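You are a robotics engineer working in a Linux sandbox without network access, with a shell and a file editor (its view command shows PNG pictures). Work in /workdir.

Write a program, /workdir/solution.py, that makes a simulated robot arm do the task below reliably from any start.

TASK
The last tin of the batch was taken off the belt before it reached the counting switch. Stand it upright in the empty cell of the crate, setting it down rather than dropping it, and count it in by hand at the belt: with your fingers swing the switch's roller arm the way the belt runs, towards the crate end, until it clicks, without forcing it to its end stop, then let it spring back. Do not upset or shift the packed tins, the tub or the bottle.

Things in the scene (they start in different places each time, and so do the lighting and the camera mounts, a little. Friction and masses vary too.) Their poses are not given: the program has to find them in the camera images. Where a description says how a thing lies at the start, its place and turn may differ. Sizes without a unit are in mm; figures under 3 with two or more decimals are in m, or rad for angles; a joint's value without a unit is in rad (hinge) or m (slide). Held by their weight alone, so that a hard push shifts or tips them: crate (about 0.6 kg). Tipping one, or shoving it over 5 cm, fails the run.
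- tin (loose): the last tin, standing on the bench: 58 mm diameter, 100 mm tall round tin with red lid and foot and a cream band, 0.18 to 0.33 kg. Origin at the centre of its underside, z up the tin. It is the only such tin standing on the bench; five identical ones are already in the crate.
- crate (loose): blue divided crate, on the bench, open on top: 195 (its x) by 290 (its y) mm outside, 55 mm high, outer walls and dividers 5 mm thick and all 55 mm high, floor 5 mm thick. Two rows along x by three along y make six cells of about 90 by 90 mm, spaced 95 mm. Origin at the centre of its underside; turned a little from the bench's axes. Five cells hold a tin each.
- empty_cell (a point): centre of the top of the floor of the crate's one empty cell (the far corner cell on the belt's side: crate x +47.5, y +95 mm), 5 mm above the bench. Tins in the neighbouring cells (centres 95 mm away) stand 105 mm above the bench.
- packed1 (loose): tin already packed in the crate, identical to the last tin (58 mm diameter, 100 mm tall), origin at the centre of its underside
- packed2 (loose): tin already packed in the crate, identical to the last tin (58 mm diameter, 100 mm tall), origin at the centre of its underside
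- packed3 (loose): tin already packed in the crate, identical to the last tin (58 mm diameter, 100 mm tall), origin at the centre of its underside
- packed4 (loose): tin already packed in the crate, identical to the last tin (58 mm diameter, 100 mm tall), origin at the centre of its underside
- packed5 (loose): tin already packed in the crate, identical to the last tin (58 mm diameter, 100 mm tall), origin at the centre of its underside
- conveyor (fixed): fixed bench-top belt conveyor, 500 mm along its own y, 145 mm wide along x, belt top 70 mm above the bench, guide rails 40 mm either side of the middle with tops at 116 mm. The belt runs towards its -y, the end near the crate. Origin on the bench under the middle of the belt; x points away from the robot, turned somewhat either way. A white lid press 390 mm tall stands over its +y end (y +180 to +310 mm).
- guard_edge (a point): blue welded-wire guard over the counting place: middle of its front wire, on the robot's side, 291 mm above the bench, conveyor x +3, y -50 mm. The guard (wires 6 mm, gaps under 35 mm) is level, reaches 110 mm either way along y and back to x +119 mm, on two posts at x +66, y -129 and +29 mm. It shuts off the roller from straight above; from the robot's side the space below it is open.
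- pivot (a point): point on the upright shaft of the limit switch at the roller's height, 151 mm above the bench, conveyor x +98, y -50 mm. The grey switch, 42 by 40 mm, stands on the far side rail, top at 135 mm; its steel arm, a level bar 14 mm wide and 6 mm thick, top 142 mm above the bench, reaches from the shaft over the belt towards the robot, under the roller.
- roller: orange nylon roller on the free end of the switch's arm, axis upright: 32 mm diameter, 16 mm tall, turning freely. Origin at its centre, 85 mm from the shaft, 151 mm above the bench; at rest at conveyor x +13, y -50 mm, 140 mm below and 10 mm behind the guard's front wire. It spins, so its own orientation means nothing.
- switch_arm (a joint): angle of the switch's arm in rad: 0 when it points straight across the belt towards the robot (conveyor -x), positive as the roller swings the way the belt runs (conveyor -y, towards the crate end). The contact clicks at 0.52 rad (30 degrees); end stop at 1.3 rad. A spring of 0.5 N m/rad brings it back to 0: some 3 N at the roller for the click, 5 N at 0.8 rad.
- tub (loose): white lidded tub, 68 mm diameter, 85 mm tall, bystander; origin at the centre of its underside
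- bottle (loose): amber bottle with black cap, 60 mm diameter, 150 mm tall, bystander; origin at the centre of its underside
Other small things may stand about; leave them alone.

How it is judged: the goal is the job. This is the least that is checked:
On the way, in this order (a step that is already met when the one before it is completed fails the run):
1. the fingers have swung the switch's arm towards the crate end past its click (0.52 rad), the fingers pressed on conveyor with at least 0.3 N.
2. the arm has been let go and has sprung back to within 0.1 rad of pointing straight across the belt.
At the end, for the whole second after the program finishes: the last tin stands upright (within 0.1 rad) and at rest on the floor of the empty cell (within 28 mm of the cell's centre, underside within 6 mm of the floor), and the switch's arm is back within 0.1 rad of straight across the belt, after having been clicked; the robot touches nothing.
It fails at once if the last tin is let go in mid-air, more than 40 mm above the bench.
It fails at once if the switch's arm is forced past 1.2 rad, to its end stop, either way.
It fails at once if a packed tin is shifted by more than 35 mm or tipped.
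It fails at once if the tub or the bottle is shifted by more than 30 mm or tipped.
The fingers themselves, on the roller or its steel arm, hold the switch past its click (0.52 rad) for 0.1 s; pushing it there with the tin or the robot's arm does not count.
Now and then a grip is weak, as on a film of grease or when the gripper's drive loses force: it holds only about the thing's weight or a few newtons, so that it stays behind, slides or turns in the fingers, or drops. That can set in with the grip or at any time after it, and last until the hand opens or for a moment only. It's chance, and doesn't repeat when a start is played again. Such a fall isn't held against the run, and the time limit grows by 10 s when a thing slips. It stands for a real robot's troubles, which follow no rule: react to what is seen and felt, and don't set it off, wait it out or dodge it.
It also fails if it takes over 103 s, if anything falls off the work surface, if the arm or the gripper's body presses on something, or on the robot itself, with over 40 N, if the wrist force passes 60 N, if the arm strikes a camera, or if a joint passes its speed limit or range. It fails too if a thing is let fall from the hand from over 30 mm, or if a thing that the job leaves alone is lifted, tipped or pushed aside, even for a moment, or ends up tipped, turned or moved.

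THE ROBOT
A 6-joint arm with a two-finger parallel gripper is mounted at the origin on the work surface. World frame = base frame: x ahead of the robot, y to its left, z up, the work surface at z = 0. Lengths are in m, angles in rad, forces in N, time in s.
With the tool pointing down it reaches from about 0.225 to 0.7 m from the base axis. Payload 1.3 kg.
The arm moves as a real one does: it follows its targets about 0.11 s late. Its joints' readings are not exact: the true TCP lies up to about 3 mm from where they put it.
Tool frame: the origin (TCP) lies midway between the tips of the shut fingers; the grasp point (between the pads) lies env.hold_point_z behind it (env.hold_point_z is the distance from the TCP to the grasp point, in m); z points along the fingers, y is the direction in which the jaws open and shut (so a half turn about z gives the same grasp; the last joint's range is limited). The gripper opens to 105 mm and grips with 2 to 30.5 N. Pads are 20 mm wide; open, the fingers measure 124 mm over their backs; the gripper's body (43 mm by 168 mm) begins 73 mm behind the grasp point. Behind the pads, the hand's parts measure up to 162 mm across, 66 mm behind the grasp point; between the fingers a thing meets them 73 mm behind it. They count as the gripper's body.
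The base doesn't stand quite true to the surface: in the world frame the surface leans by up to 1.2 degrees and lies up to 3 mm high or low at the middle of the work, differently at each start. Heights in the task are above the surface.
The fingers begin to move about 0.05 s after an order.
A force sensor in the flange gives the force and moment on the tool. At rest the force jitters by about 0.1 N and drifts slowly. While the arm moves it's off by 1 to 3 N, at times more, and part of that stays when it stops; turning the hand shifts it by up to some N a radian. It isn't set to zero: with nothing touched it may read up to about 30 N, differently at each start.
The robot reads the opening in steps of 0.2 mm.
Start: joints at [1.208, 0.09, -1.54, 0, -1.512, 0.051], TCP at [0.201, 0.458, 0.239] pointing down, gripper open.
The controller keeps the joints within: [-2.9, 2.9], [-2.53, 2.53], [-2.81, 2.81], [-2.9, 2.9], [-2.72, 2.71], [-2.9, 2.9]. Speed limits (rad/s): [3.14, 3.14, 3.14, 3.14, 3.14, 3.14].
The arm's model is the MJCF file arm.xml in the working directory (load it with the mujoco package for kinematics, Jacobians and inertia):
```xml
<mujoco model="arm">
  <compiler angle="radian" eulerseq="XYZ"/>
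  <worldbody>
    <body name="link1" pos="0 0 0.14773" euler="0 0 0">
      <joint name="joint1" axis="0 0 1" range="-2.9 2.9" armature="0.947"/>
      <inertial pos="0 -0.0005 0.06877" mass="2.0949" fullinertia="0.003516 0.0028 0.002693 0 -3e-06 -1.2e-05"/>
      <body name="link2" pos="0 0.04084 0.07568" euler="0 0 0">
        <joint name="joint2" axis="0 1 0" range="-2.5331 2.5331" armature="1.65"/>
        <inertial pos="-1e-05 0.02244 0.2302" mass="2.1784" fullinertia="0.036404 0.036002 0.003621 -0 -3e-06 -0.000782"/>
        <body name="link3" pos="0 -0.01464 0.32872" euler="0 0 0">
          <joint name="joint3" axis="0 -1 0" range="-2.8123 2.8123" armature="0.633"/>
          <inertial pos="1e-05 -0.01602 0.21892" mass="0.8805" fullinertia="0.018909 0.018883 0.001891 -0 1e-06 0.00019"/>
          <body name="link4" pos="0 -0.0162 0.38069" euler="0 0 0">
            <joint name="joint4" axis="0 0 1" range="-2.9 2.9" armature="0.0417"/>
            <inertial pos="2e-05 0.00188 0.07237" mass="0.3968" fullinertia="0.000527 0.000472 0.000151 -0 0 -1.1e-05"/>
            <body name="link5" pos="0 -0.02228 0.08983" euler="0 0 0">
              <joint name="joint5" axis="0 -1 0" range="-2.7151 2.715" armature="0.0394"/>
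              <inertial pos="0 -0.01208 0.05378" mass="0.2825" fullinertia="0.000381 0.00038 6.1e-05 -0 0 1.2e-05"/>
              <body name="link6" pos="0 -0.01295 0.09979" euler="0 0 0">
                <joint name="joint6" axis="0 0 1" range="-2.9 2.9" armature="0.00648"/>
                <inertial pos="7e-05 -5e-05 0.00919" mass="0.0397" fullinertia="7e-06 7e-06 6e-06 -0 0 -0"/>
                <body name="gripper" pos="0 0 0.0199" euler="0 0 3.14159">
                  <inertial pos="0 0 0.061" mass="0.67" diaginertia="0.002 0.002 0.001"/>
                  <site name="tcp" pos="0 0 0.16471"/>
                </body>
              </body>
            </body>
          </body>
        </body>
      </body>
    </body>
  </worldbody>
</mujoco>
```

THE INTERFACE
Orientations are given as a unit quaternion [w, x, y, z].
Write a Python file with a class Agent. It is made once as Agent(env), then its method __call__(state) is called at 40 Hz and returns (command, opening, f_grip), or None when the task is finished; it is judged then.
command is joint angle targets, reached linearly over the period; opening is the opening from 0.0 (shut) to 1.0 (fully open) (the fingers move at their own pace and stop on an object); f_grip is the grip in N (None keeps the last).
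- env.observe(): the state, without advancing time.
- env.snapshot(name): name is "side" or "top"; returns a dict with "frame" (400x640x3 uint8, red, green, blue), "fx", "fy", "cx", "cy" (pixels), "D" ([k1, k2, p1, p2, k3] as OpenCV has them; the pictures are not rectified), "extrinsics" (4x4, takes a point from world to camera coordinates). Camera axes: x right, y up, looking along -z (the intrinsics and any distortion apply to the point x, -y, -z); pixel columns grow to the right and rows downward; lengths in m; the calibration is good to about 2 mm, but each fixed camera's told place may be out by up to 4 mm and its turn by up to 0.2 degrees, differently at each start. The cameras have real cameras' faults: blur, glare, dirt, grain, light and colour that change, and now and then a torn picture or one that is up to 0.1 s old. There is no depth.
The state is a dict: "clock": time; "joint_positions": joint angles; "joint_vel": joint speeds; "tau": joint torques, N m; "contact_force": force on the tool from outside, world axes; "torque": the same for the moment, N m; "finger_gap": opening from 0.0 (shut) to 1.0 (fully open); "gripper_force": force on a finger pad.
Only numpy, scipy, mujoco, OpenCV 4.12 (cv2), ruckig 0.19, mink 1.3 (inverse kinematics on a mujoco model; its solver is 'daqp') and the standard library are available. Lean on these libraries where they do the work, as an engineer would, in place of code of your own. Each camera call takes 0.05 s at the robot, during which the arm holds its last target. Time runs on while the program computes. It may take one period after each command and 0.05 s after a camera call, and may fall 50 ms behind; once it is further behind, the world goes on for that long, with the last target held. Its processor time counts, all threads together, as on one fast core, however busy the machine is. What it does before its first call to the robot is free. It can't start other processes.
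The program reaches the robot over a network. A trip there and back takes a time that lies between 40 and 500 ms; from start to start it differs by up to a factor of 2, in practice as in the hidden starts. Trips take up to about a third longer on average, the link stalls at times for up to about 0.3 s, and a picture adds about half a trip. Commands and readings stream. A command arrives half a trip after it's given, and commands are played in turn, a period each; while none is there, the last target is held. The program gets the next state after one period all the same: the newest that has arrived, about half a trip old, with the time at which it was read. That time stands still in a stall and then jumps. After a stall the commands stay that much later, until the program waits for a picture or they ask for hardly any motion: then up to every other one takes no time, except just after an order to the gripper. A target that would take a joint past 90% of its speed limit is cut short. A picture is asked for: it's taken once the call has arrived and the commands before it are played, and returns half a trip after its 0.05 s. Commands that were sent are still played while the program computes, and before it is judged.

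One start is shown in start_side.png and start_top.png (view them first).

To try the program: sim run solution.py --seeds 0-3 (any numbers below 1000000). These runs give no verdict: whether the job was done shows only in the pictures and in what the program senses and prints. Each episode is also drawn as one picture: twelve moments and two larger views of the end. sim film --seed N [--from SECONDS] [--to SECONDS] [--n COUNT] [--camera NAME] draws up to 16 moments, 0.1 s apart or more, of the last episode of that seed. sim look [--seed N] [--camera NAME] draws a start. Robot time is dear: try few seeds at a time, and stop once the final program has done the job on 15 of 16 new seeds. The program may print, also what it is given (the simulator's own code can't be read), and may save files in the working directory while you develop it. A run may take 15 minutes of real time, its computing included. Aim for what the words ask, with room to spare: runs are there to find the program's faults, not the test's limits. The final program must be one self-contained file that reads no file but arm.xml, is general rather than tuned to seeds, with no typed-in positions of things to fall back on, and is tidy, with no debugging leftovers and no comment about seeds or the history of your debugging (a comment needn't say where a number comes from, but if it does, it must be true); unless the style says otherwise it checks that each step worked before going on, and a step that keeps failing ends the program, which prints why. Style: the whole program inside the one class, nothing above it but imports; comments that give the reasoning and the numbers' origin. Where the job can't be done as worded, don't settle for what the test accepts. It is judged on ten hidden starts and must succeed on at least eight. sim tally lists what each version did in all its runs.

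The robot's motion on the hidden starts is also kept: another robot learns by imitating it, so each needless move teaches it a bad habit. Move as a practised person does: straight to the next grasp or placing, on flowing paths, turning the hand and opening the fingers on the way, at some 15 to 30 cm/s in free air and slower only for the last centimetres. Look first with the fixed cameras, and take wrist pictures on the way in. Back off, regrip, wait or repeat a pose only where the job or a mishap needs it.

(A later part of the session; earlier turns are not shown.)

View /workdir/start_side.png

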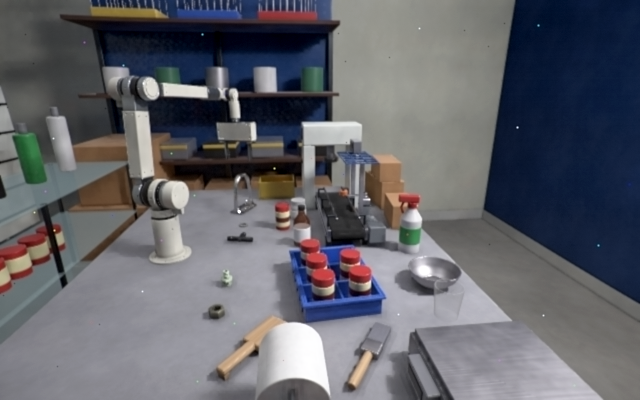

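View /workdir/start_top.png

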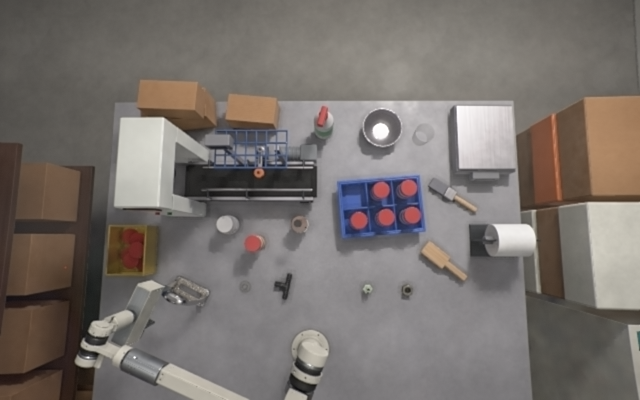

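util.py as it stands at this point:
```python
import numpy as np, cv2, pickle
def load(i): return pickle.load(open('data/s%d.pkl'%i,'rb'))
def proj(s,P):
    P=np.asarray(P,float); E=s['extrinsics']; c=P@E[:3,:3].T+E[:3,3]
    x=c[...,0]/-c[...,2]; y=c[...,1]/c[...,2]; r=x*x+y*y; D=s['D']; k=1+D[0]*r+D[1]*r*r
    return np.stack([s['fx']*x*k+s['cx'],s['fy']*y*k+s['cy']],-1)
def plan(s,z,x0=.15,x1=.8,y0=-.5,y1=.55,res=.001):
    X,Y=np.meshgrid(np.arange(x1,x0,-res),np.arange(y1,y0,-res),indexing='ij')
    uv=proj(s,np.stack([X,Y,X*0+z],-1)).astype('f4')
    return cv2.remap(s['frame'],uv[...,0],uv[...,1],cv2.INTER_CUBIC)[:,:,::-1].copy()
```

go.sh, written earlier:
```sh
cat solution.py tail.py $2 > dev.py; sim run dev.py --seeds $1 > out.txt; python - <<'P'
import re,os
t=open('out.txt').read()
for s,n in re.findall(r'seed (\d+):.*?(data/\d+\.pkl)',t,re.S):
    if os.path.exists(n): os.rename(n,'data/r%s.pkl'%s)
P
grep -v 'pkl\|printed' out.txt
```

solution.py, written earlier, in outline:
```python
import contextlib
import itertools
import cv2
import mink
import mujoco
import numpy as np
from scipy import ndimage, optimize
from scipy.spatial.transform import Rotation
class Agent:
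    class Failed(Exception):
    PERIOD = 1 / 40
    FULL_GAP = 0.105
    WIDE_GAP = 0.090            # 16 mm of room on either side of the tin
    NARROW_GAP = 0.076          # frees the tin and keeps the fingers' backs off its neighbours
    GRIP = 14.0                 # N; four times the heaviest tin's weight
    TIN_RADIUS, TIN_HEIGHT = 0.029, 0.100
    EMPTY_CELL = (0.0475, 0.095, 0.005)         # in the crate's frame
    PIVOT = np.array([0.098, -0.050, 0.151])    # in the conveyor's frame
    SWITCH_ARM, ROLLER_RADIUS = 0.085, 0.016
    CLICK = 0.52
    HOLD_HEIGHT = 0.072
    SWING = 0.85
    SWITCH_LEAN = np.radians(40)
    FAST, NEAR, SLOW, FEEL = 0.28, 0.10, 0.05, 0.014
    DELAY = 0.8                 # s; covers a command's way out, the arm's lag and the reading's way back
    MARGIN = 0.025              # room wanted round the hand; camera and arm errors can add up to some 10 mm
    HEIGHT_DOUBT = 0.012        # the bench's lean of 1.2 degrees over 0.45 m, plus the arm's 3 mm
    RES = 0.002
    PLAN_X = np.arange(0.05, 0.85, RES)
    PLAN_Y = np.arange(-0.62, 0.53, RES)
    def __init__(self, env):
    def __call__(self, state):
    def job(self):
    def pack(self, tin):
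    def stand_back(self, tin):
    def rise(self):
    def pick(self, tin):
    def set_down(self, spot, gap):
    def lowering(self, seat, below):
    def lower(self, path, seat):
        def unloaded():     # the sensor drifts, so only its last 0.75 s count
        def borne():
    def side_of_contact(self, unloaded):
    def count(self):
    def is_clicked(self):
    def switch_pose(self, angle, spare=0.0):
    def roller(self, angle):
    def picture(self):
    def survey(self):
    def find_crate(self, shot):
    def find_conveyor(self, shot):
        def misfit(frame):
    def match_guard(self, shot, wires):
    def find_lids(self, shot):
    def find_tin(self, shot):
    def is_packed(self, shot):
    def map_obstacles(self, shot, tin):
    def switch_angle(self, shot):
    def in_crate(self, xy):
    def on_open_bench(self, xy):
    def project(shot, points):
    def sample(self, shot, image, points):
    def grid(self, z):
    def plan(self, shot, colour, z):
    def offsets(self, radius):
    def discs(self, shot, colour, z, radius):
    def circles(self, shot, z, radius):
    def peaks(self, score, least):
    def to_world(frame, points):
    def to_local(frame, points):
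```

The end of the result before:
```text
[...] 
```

```bash
cd /workdir; python - <<'E'
from util import *
import solution
class Env:
    hold_point_z=.0115
    def snapshot(s,n): return s.s
for i in [1,2,3,4,5,6,7,8,32,200,201,202,203,205,206,207]:
    d=pickle.load(open('data/r%s.pkl'%i,'rb')); e=Env(); A=solution.Agent(e); A.conveyor=d['conv']; e.s=d['top'][-2]; a=A.switch_angle(A.picture())
    t=np.array([l[0]['clock'] for l in d['log']]); k=len(t)-100+np.argmax(np.diff(t[-100:]))
    print(i,a and round(a,2),round(d['log'][k+5][0]['gripper_force'],1),end=' | ')
E
for k in 36 48; do python off.py $k | grep -c Done; cp z.png z$k.png; done; python -c "
import cv2,numpy as np
cv2.imwrite('z.png',cv2.resize(np.vstack([cv2.imread('z36.png'),cv2.imread('z48.png')]),None,fx=.62,fy=.62,interpolation=cv2.INTER_AREA))"
```

View /workdir/z.png

```text
1 0.68 2.5 | 2 0.7 3.0 | 3 0.73 2.9 | 4 0.74 2.6 | 5 0.72 2.9 | 6 0.72 2.7 | 7 0.75 2.8 | 8 0.76 2.9 | 32 0.62 2.4 | 200 0.84 2.6 | 201 0.82 2.9 | 202 0.8 3.2 | 203 0.69 2.6 | 205 0.75 2.9 | 206 0.75 1.3 | 207 0.77 2.8 | 12
12
```

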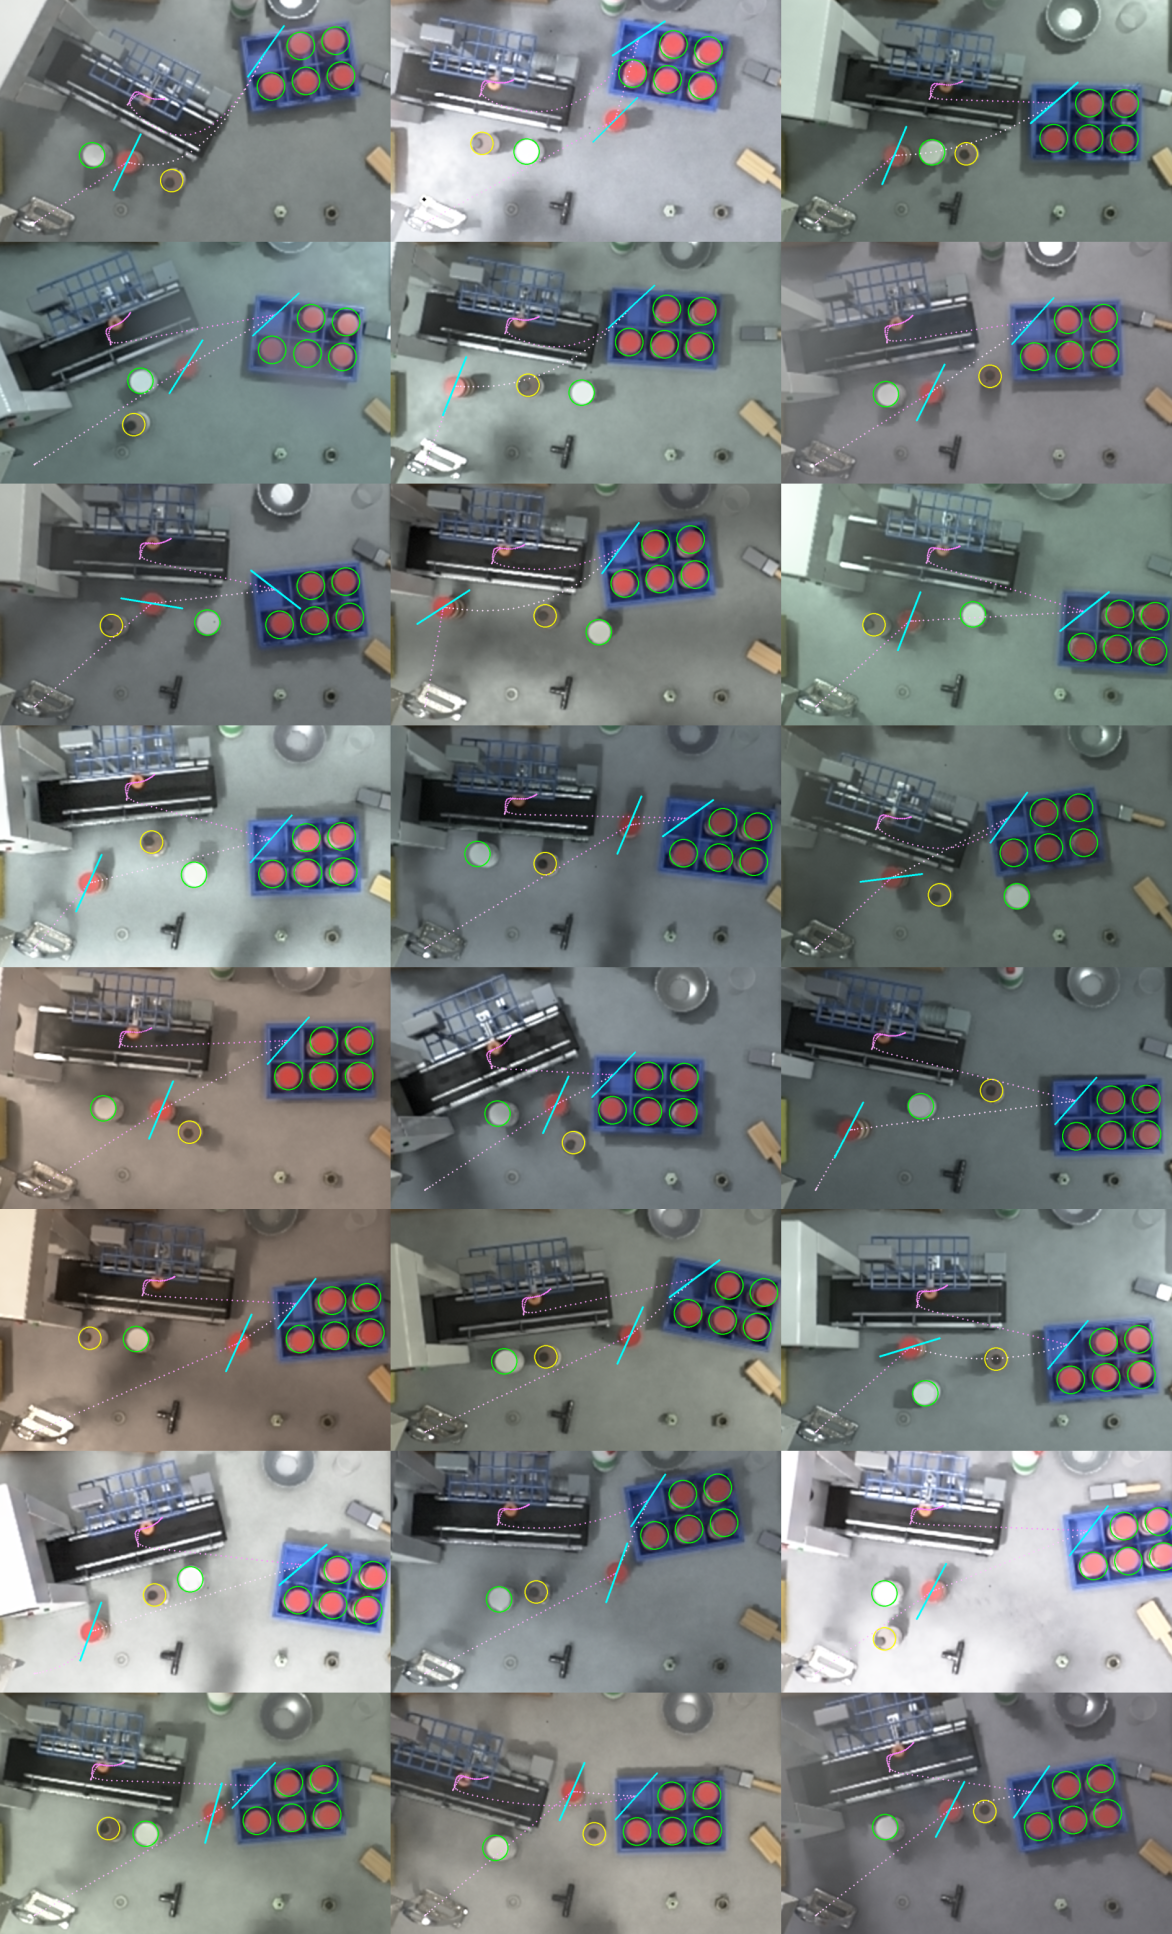

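```bash
cd /workdir; md5sum solution.py; bash go.sh 300-307 | grep -v drawn
```

```text
0619121217ff4016ae5eba19b7418783  solution.py
seed 300: ran (18.54 s, 0.31 s of it while the program computed)
  peaks (forces smoothed over 0.04 s; joint_speed as a share of its limit): {'wrist_N': 12.22, 'joint_speed': 0.56}
    stop at [ 0. -0. -0.] t 9.1 True; angle 0.82; angle -0.02; Done: the tin stands in its cell and has been counted.
    cell offset mm [ 2. -1.]
seed 301: ran (19.24 s, 0.28 s of it while the program computed)
  peaks (forces smoothed over 0.04 s; joint_speed as a share of its limit): {'wrist_N': 19.49, 'joint_speed': 0.46}
    stop at [ 0. -0. -0.] t 10.0 True; angle 0.84; angle -0.02; Done: the tin stands in its cell and has been counted.
    cell offset mm [ 8. -5.]
seed 302: ran (18.78 s, 0.28 s of it while the program computed)
  peaks (forces smoothed over 0.04 s; joint_speed as a share of its limit): {'wrist_N': 26.47, 'joint_speed': 0.47}
    stop at [ 0. -0. -1.] t 9.4 True; angle 0.91; angle 0.01; Done: the tin stands in its cell and has been counted.
    cell offset mm [ 5. -3.]
seed 303: ran (19.28 s, 0.28 s of it while the program computed)
  peaks (forces smoothed over 0.04 s; joint_speed as a share of its limit): {'wrist_N': 16.87, 'joint_speed': 0.46}
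    stop at [ 0. -0.  0.] t 9.9 True; angle 0.77; angle 0.04; Done: the tin stands in its cell and has been counted.
    cell offset mm [ 4. -1.]
seed 304: ran (24.69 s, 0.27 s of it while the program computed)
  peaks (forces smoothed over 0.04 s; joint_speed as a share of its limit): {'wrist_N': 19.73, 'joint_speed': 0.46}
    stop at [ 84.  97. 107.] t 6.8 True; The tin slipped out of the fingers.
    stop at [ 0. -0.  1.] t 15.5 True; angle 0.73; angle -0.02; Done: the tin stands in its cell and has been counted.
    cell offset mm [4. 1.]
seed 305: ran (19.07 s, 0.26 s of it while the program computed)
  peaks (forces smoothed over 0.04 s; joint_speed as a share of its limit): {'wrist_N': 17.67, 'joint_speed': 0.57}
    stop at [ 0.  0. -9.] t 10.2 True; angle 0.81; angle -0.02; Done: the tin stands in its cell and has been counted.
    cell offset mm [ 0. -2.]
seed 306: ran (20.17 s, 0.34 s of it while the program computed)
  peaks (forces smoothed over 0.04 s; joint_speed as a share of its limit): {'wrist_N': 17.96, 'joint_speed': 0.62}
    stop at [ -0.  -0. -11.] t 11.0 True; angle 0.75; angle -0.01; Done: the tin stands in its cell and has been counted.
    cell offset mm [ 2. -1.]
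seed 307: ran (20.05 s, 0.27 s of it while the program computed)
  peaks (forces smoothed over 0.04 s; joint_speed as a share of its limit): {'wrist_N': 17.14, 'joint_speed': 0.59}
    stop at [ 1. -0. -8.] t 10.4 True; angle 0.77; angle 0.0; Done: the tin stands in its cell and has been counted.
    cell offset mm [1. 0.]
8 run
```

```bash
cd /workdir; md5sum solution.py; bash go.sh 308-315 | grep -v drawn; python - <<'E'
from util import *
import glob
o=[]
for i in range(300,316):
    try: d=pickle.load(open('data/r%d.pkl'%i,'rb'))
    except: o.append(o[0]*0); continue
    o.append(np.hstack([plan(d['top'][k],.1,res=.0032) for k in(0,-1)]))
o+=[o[0]*0]*2
cv2.imwrite('z.png',np.vstack([np.hstack(o[i:i+3]) for i in range(0,18,3)]))
E
```

View /workdir/z.png

```text
0619121217ff4016ae5eba19b7418783  solution.py
seed 308: ran (19.26 s, 0.28 s of it while the program computed)
  peaks (forces smoothed over 0.04 s; joint_speed as a share of its limit): {'wrist_N': 18.65, 'joint_speed': 0.45}
    stop at [-0.  0.  8.] t 9.9 True; angle 0.76; angle 0.01; Done: the tin stands in its cell and has been counted.
    cell offset mm [4. 0.]
seed 309: ran (19.43 s, 0.28 s of it while the program computed)
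  peaks (forces smoothed over 0.04 s; joint_speed as a share of its limit): {'wrist_N': 22.12, 'joint_speed': 0.47}
    stop at [ 0. -0. -3.] t 9.7 True; angle 0.8; angle -0.01; Done: the tin stands in its cell and has been counted.
    cell offset mm [ 9. -5.]
seed 310: ran (18.14 s, 0.28 s of it while the program computed)
  peaks (forces smoothed over 0.04 s; joint_speed as a share of its limit): {'wrist_N': 18.5, 'joint_speed': 0.56}
    stop at [ 0. -0.  7.] t 9.1 True; angle 0.74; angle 0.04; Done: the tin stands in its cell and has been counted.
    cell offset mm [ 8. -1.]
seed 311: ran (18.62 s, 0.33 s of it while the program computed)
  peaks (forces smoothed over 0.04 s; joint_speed as a share of its limit): {'wrist_N': 14.93, 'joint_speed': 0.6}
    stop at [-0. -0.  6.] t 9.5 True; angle 0.79; angle 0.02; Done: the tin stands in its cell and has been counted.
    cell offset mm [ 7. -1.]
seed 312: ran (17.52 s, 0.28 s of it while the program computed)
  peaks (forces smoothed over 0.04 s; joint_speed as a share of its limit): {'wrist_N': 13.39, 'joint_speed': 0.64}
    stop at [ 0. -0.  4.] t 8.7 True; angle 0.85; angle 0.04; Done: the tin stands in its cell and has been counted.
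    cell offset mm [-1.  1.]
seed 313: ran (18.47 s, 0.28 s of it while the program computed)
  peaks (forces smoothed over 0.04 s; joint_speed as a share of its limit): {'wrist_N': 23.55, 'joint_speed': 0.49}
    stop at [ 1. -0.  5.] t 9.3 True; angle 0.71; angle 0.03; Done: the tin stands in its cell and has been counted.
    cell offset mm [3. 4.]
seed 314: ran (18.21 s, 0.28 s of it while the program computed)
  peaks (forces smoothed over 0.04 s; joint_speed as a share of its limit): {'wrist_N': 26.49, 'joint_speed': 0.5}
    stop at [ 0. -0. -0.] t 9.2 True; angle 0.85; angle -0.01; Done: the tin stands in its cell and has been counted.
    cell offset mm [4. 1.]
seed 315: ran (20.76 s, 0.39 s of it while the program computed)
  peaks (forces smoothed over 0.04 s; joint_speed as a share of its limit): {'wrist_N': 21.65, 'joint_speed': 0.63}
    stop at [ 0. -0. -5.] t 10.8 True; angle 0.83; angle 0.0; Done: the tin stands in its cell and has been counted.
    cell offset mm [ 2. -0.]
8 run
```

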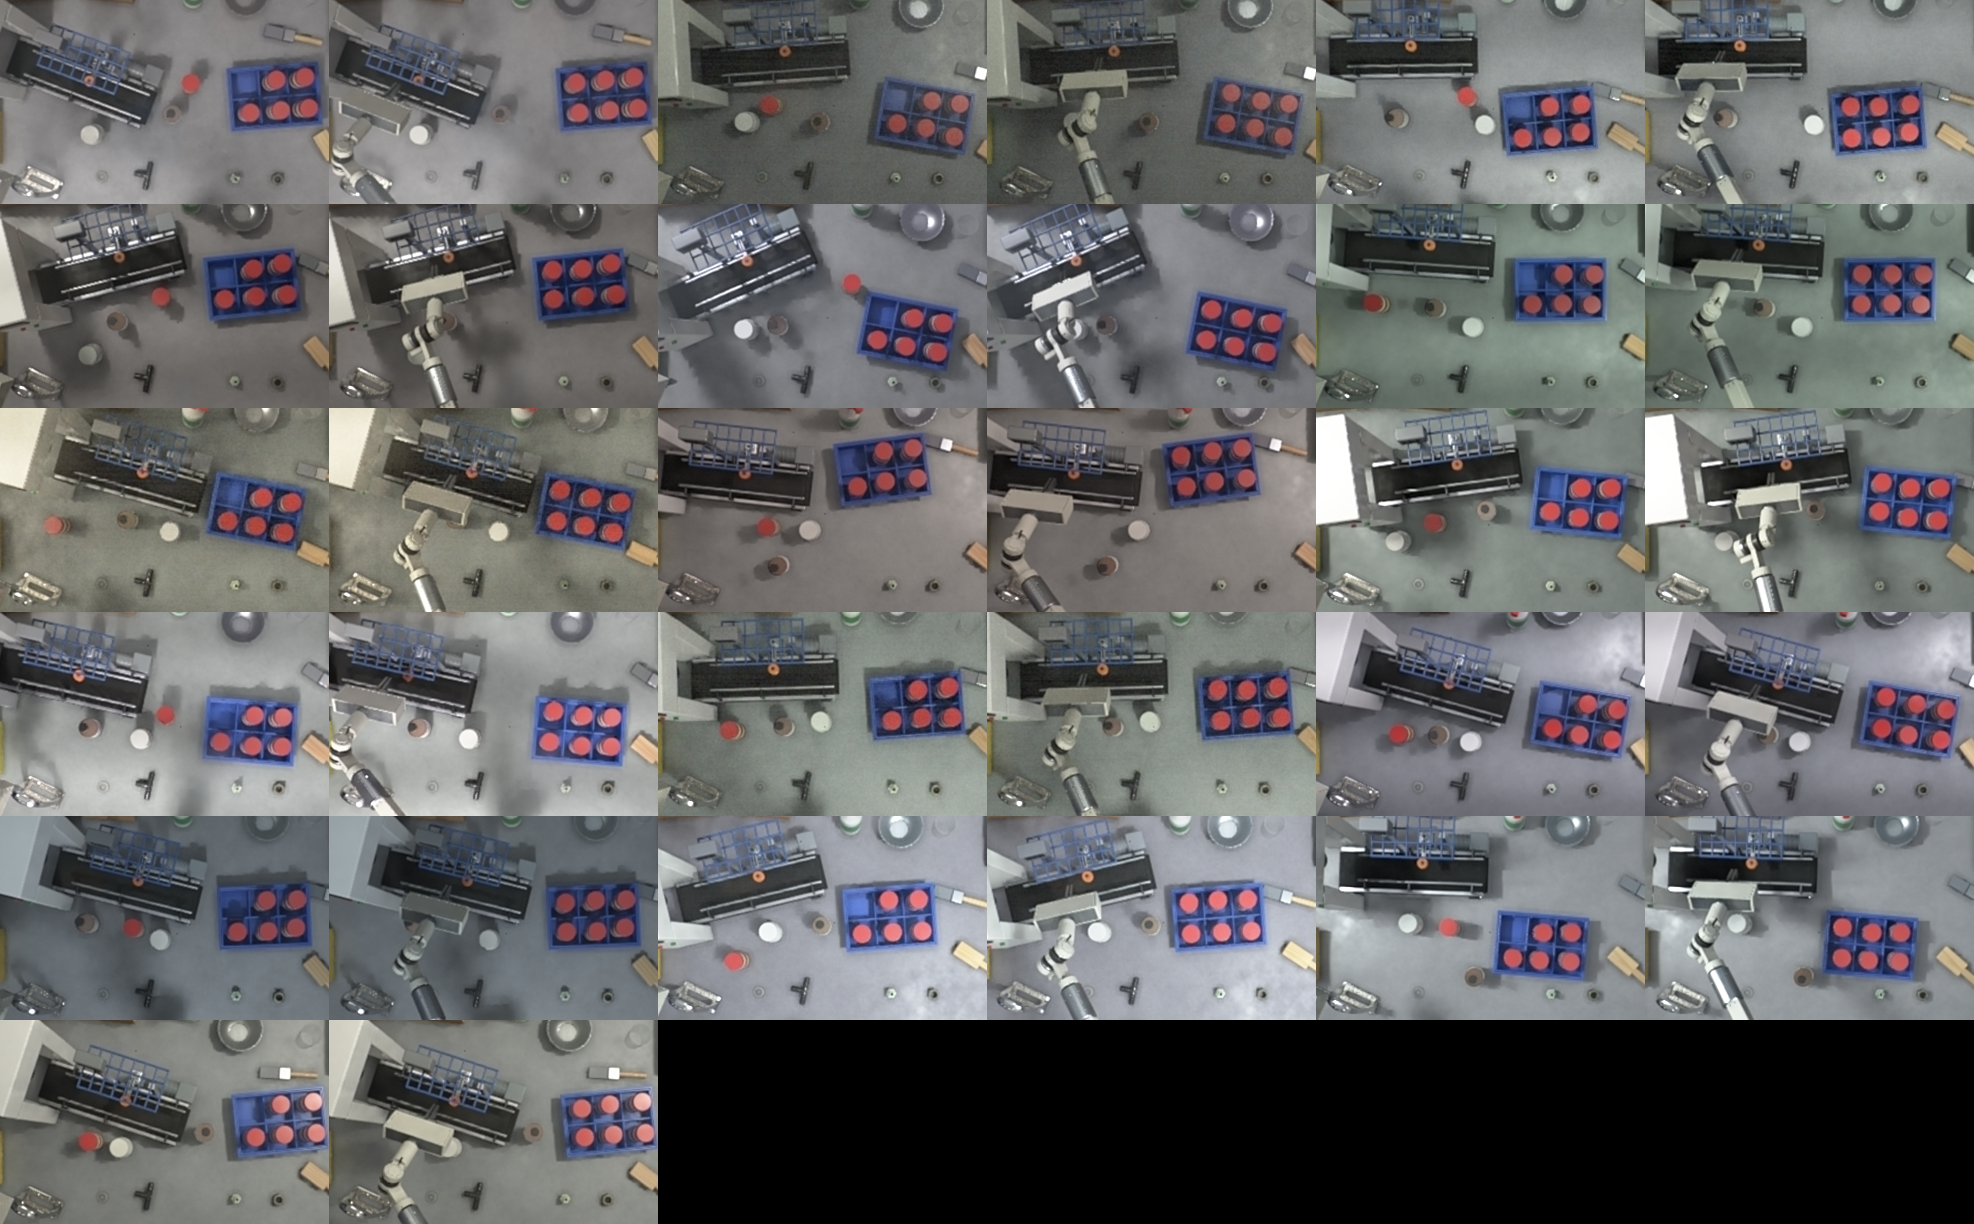

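```bash
cd /workdir; sim run solution.py --seeds 204; grep -n "print(\|seed" solution.py; python - <<'E'
import pickle,numpy as np,solution
A=solution.Agent(type('E',(),dict(hold_point_z=.0115)))
for i in range(300,316):
    d=pickle.load(open('data/r%d.pkl'%i,'rb')); A.crate=d['crate']; F=np.array([l[0]['contact_force'] for l in d['log']]); out=0; fo=0; lost=None; was=False
    r=A.to_world(d['conv'],A.roller(.4))
    for k,(st,p,o) in enumerate(d['log']):
        A.state=st; m=A.measured_pose(); e=np.linalg.norm(F[k]-np.median(F[max(0,k-20):k+20],0))
        if not(A.in_crate(m[:2]) and m[2]<.085) and np.linalg.norm(m[:3]-r)>.06: out=max(out,e)
        if m[6]>.074 and A.in_crate(m[:2]): fo=max(fo,st['gripper_force'])
        if was and m[6]<.05 and lost is None and p[6]==0: lost=m[:3].round(3)
        was=(A.holding() and (was or st['gripper_force']>8))
    print(i,round(out,1),round(fo,1),lost)
E
sim tally | tail -15
```

```text
seed 204: ran (19.2 s, 0.28 s of it while the program computed)
  peaks (forces smoothed over 0.04 s; joint_speed as a share of its limit): {'wrist_N': 14.0, 'joint_speed': 0.51}
  printed:
    Done: the tin stands in its cell and has been counted.
seed 204 drawn, picture: /workdir/pics/film_107_204.png
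1 run
76:            print(f"Stopped: {reason}")
90:                print("Done: the tin stands in its cell and has been counted.")
138:            print("The grip is weak." if weak else "The fingers missed the tin.")
156:                print("The tin slipped out of the fingers.")
165:            print("The tin met a wall of the crate.")
300 4.7 0 None
301 4.5 0 None
302 2.7 0 None
303 5.6 0 None
304 3.8 0 [ 0.545 -0.068  0.105]
305 2.6 0 None
306 2.9 0.1 None
307 3.0 0 None
308 5.9 0 None
309 6.2 0 None
310 2.8 0 None
311 5.8 0 None
312 2.6 0 None
313 3.5 0 None
314 2.6 0 None
315 3.2 0 None
versions 1-2: 12 runs
version 3, grab.py: 48 runs, on seeds 12-59; peak wrist force 0 N, highest fall 0 mm, largest shift of a thing to be left alone 0 mm
version 4, dev.py: 2 runs, on seeds 0-1; peak wrist force 22 N, highest fall 0 mm, largest shift of a thing to be left alone 3 mm
version 5, dev.py: 8 runs, on seeds 1-8; peak wrist force 18 N, highest fall 0 mm, largest shift of a thing to be left alone 0 mm
version 6, dev.py: 2 runs, on seeds 4,32; peak wrist force 19 N, highest fall 0 mm, largest shift of a thing to be left alone 0 mm
version 7, dev.py: 1 runs, on seeds 17; peak wrist force 36 N, highest fall 0 mm, largest shift of a thing to be left alone 0 mm
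version 8, dev.py: 1 runs, on seeds 24; peak wrist force 20 N, highest fall 0 mm, largest shift of a thing to be left alone 0 mm
version 9, dev.py: 1 runs, on seeds 17; peak wrist force 2 N, highest fall 0 mm, largest shift of a thing to be left alone 0 mm
version 10, dev.py: 6 runs, on seeds 100-105; peak wrist force 2 N, highest fall 0 mm, largest shift of a thing to be left alone 0 mm
version 11, dev.py: 1 runs, on seeds 17; peak wrist force 36 N, highest fall 0 mm, largest shift of a thing to be left alone 0 mm
version 12, dev.py: 8 runs, on seeds 200-207; peak wrist force 20 N, highest fall 0 mm, largest shift of a thing to be left alone 0 mm
version 13, dev.py: 16 runs, on seeds 300-315; peak wrist force 26 N, highest fall 0 mm, largest shift of a thing to be left alone 0 mm
version 14, solution.py as it stands: 1 runs, on seeds 204; peak wrist force 14 N, highest fall 0 mm, largest shift of a thing to be left alone 0 mm
```

```bash
cd /workdir; python - <<'E'
import pickle,numpy as np,solution
np.set_printoptions(precision=3,suppress=True)
A=solution.Agent(type('E',(),dict(hold_point_z=.0115)))
for i in (300,301,303,308,309,311):
    d=pickle.load(open('data/r%d.pkl'%i,'rb')); A.crate=d['crate']; F=np.array([l[0]['contact_force'] for l in d['log']]); r=A.to_world(d['conv'],A.roller(.4)); b=(0,)
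    for k,(st,p,o) in enumerate(d['log']):
        A.state=st; m=A.measured_pose(); e=np.linalg.norm(F[k]-np.median(F[max(0,k-20):k+20],0))
        if not(A.in_crate(m[:2]) and m[2]<.085) and np.linalg.norm(m[:3]-r)>.06 and e>b[0]: b=(e,k,m)
    k=b[1]; t=np.array([l[0]['clock'] for l in d['log'][k-14:k+6]])
    print(i,round(b[0],1),b[2][[0,1,2,6]],'clock jump',np.diff(t).max().round(2),[round(float(np.abs(l[0]['joint_vel'][:3]).max()),2) for l in d['log'][k-8:k+9:2]])
E
```

```text
300 4.7 [ 0.536 -0.06   0.061  0.06 ] clock jump 0.05 [0.01, 0.0, 0.0, 0.0, 0.04, 0.01, 0.0, 0.0, 0.0]
301 4.5 [0.466 0.196 0.061 0.058] clock jump 0.12 [0.0, 0.0, 0.0, 0.04, 0.02, 0.0, 0.0, 0.0, 0.0]
303 5.6 [0.504 0.038 0.061 0.06 ] clock jump 0.08 [0.01, 0.0, 0.0, 0.0, 0.03, 0.01, 0.0, 0.0, 0.0]
308 5.9 [0.434 0.176 0.061 0.058] clock jump 0.03 [0.0, 0.0, 0.0, 0.0, 0.04, 0.01, 0.01, 0.0, 0.0]
309 6.2 [0.472 0.022 0.061 0.072] clock jump 0.05 [0.04, 0.01, 0.0, 0.0, 0.04, 0.01, 0.0, 0.0, 0.0]
311 5.8 [0.411 0.288 0.061 0.064] clock jump 0.08 [0.01, 0.01, 0.0, 0.0, 0.03, 0.01, 0.0, 0.0, 0.0]
```

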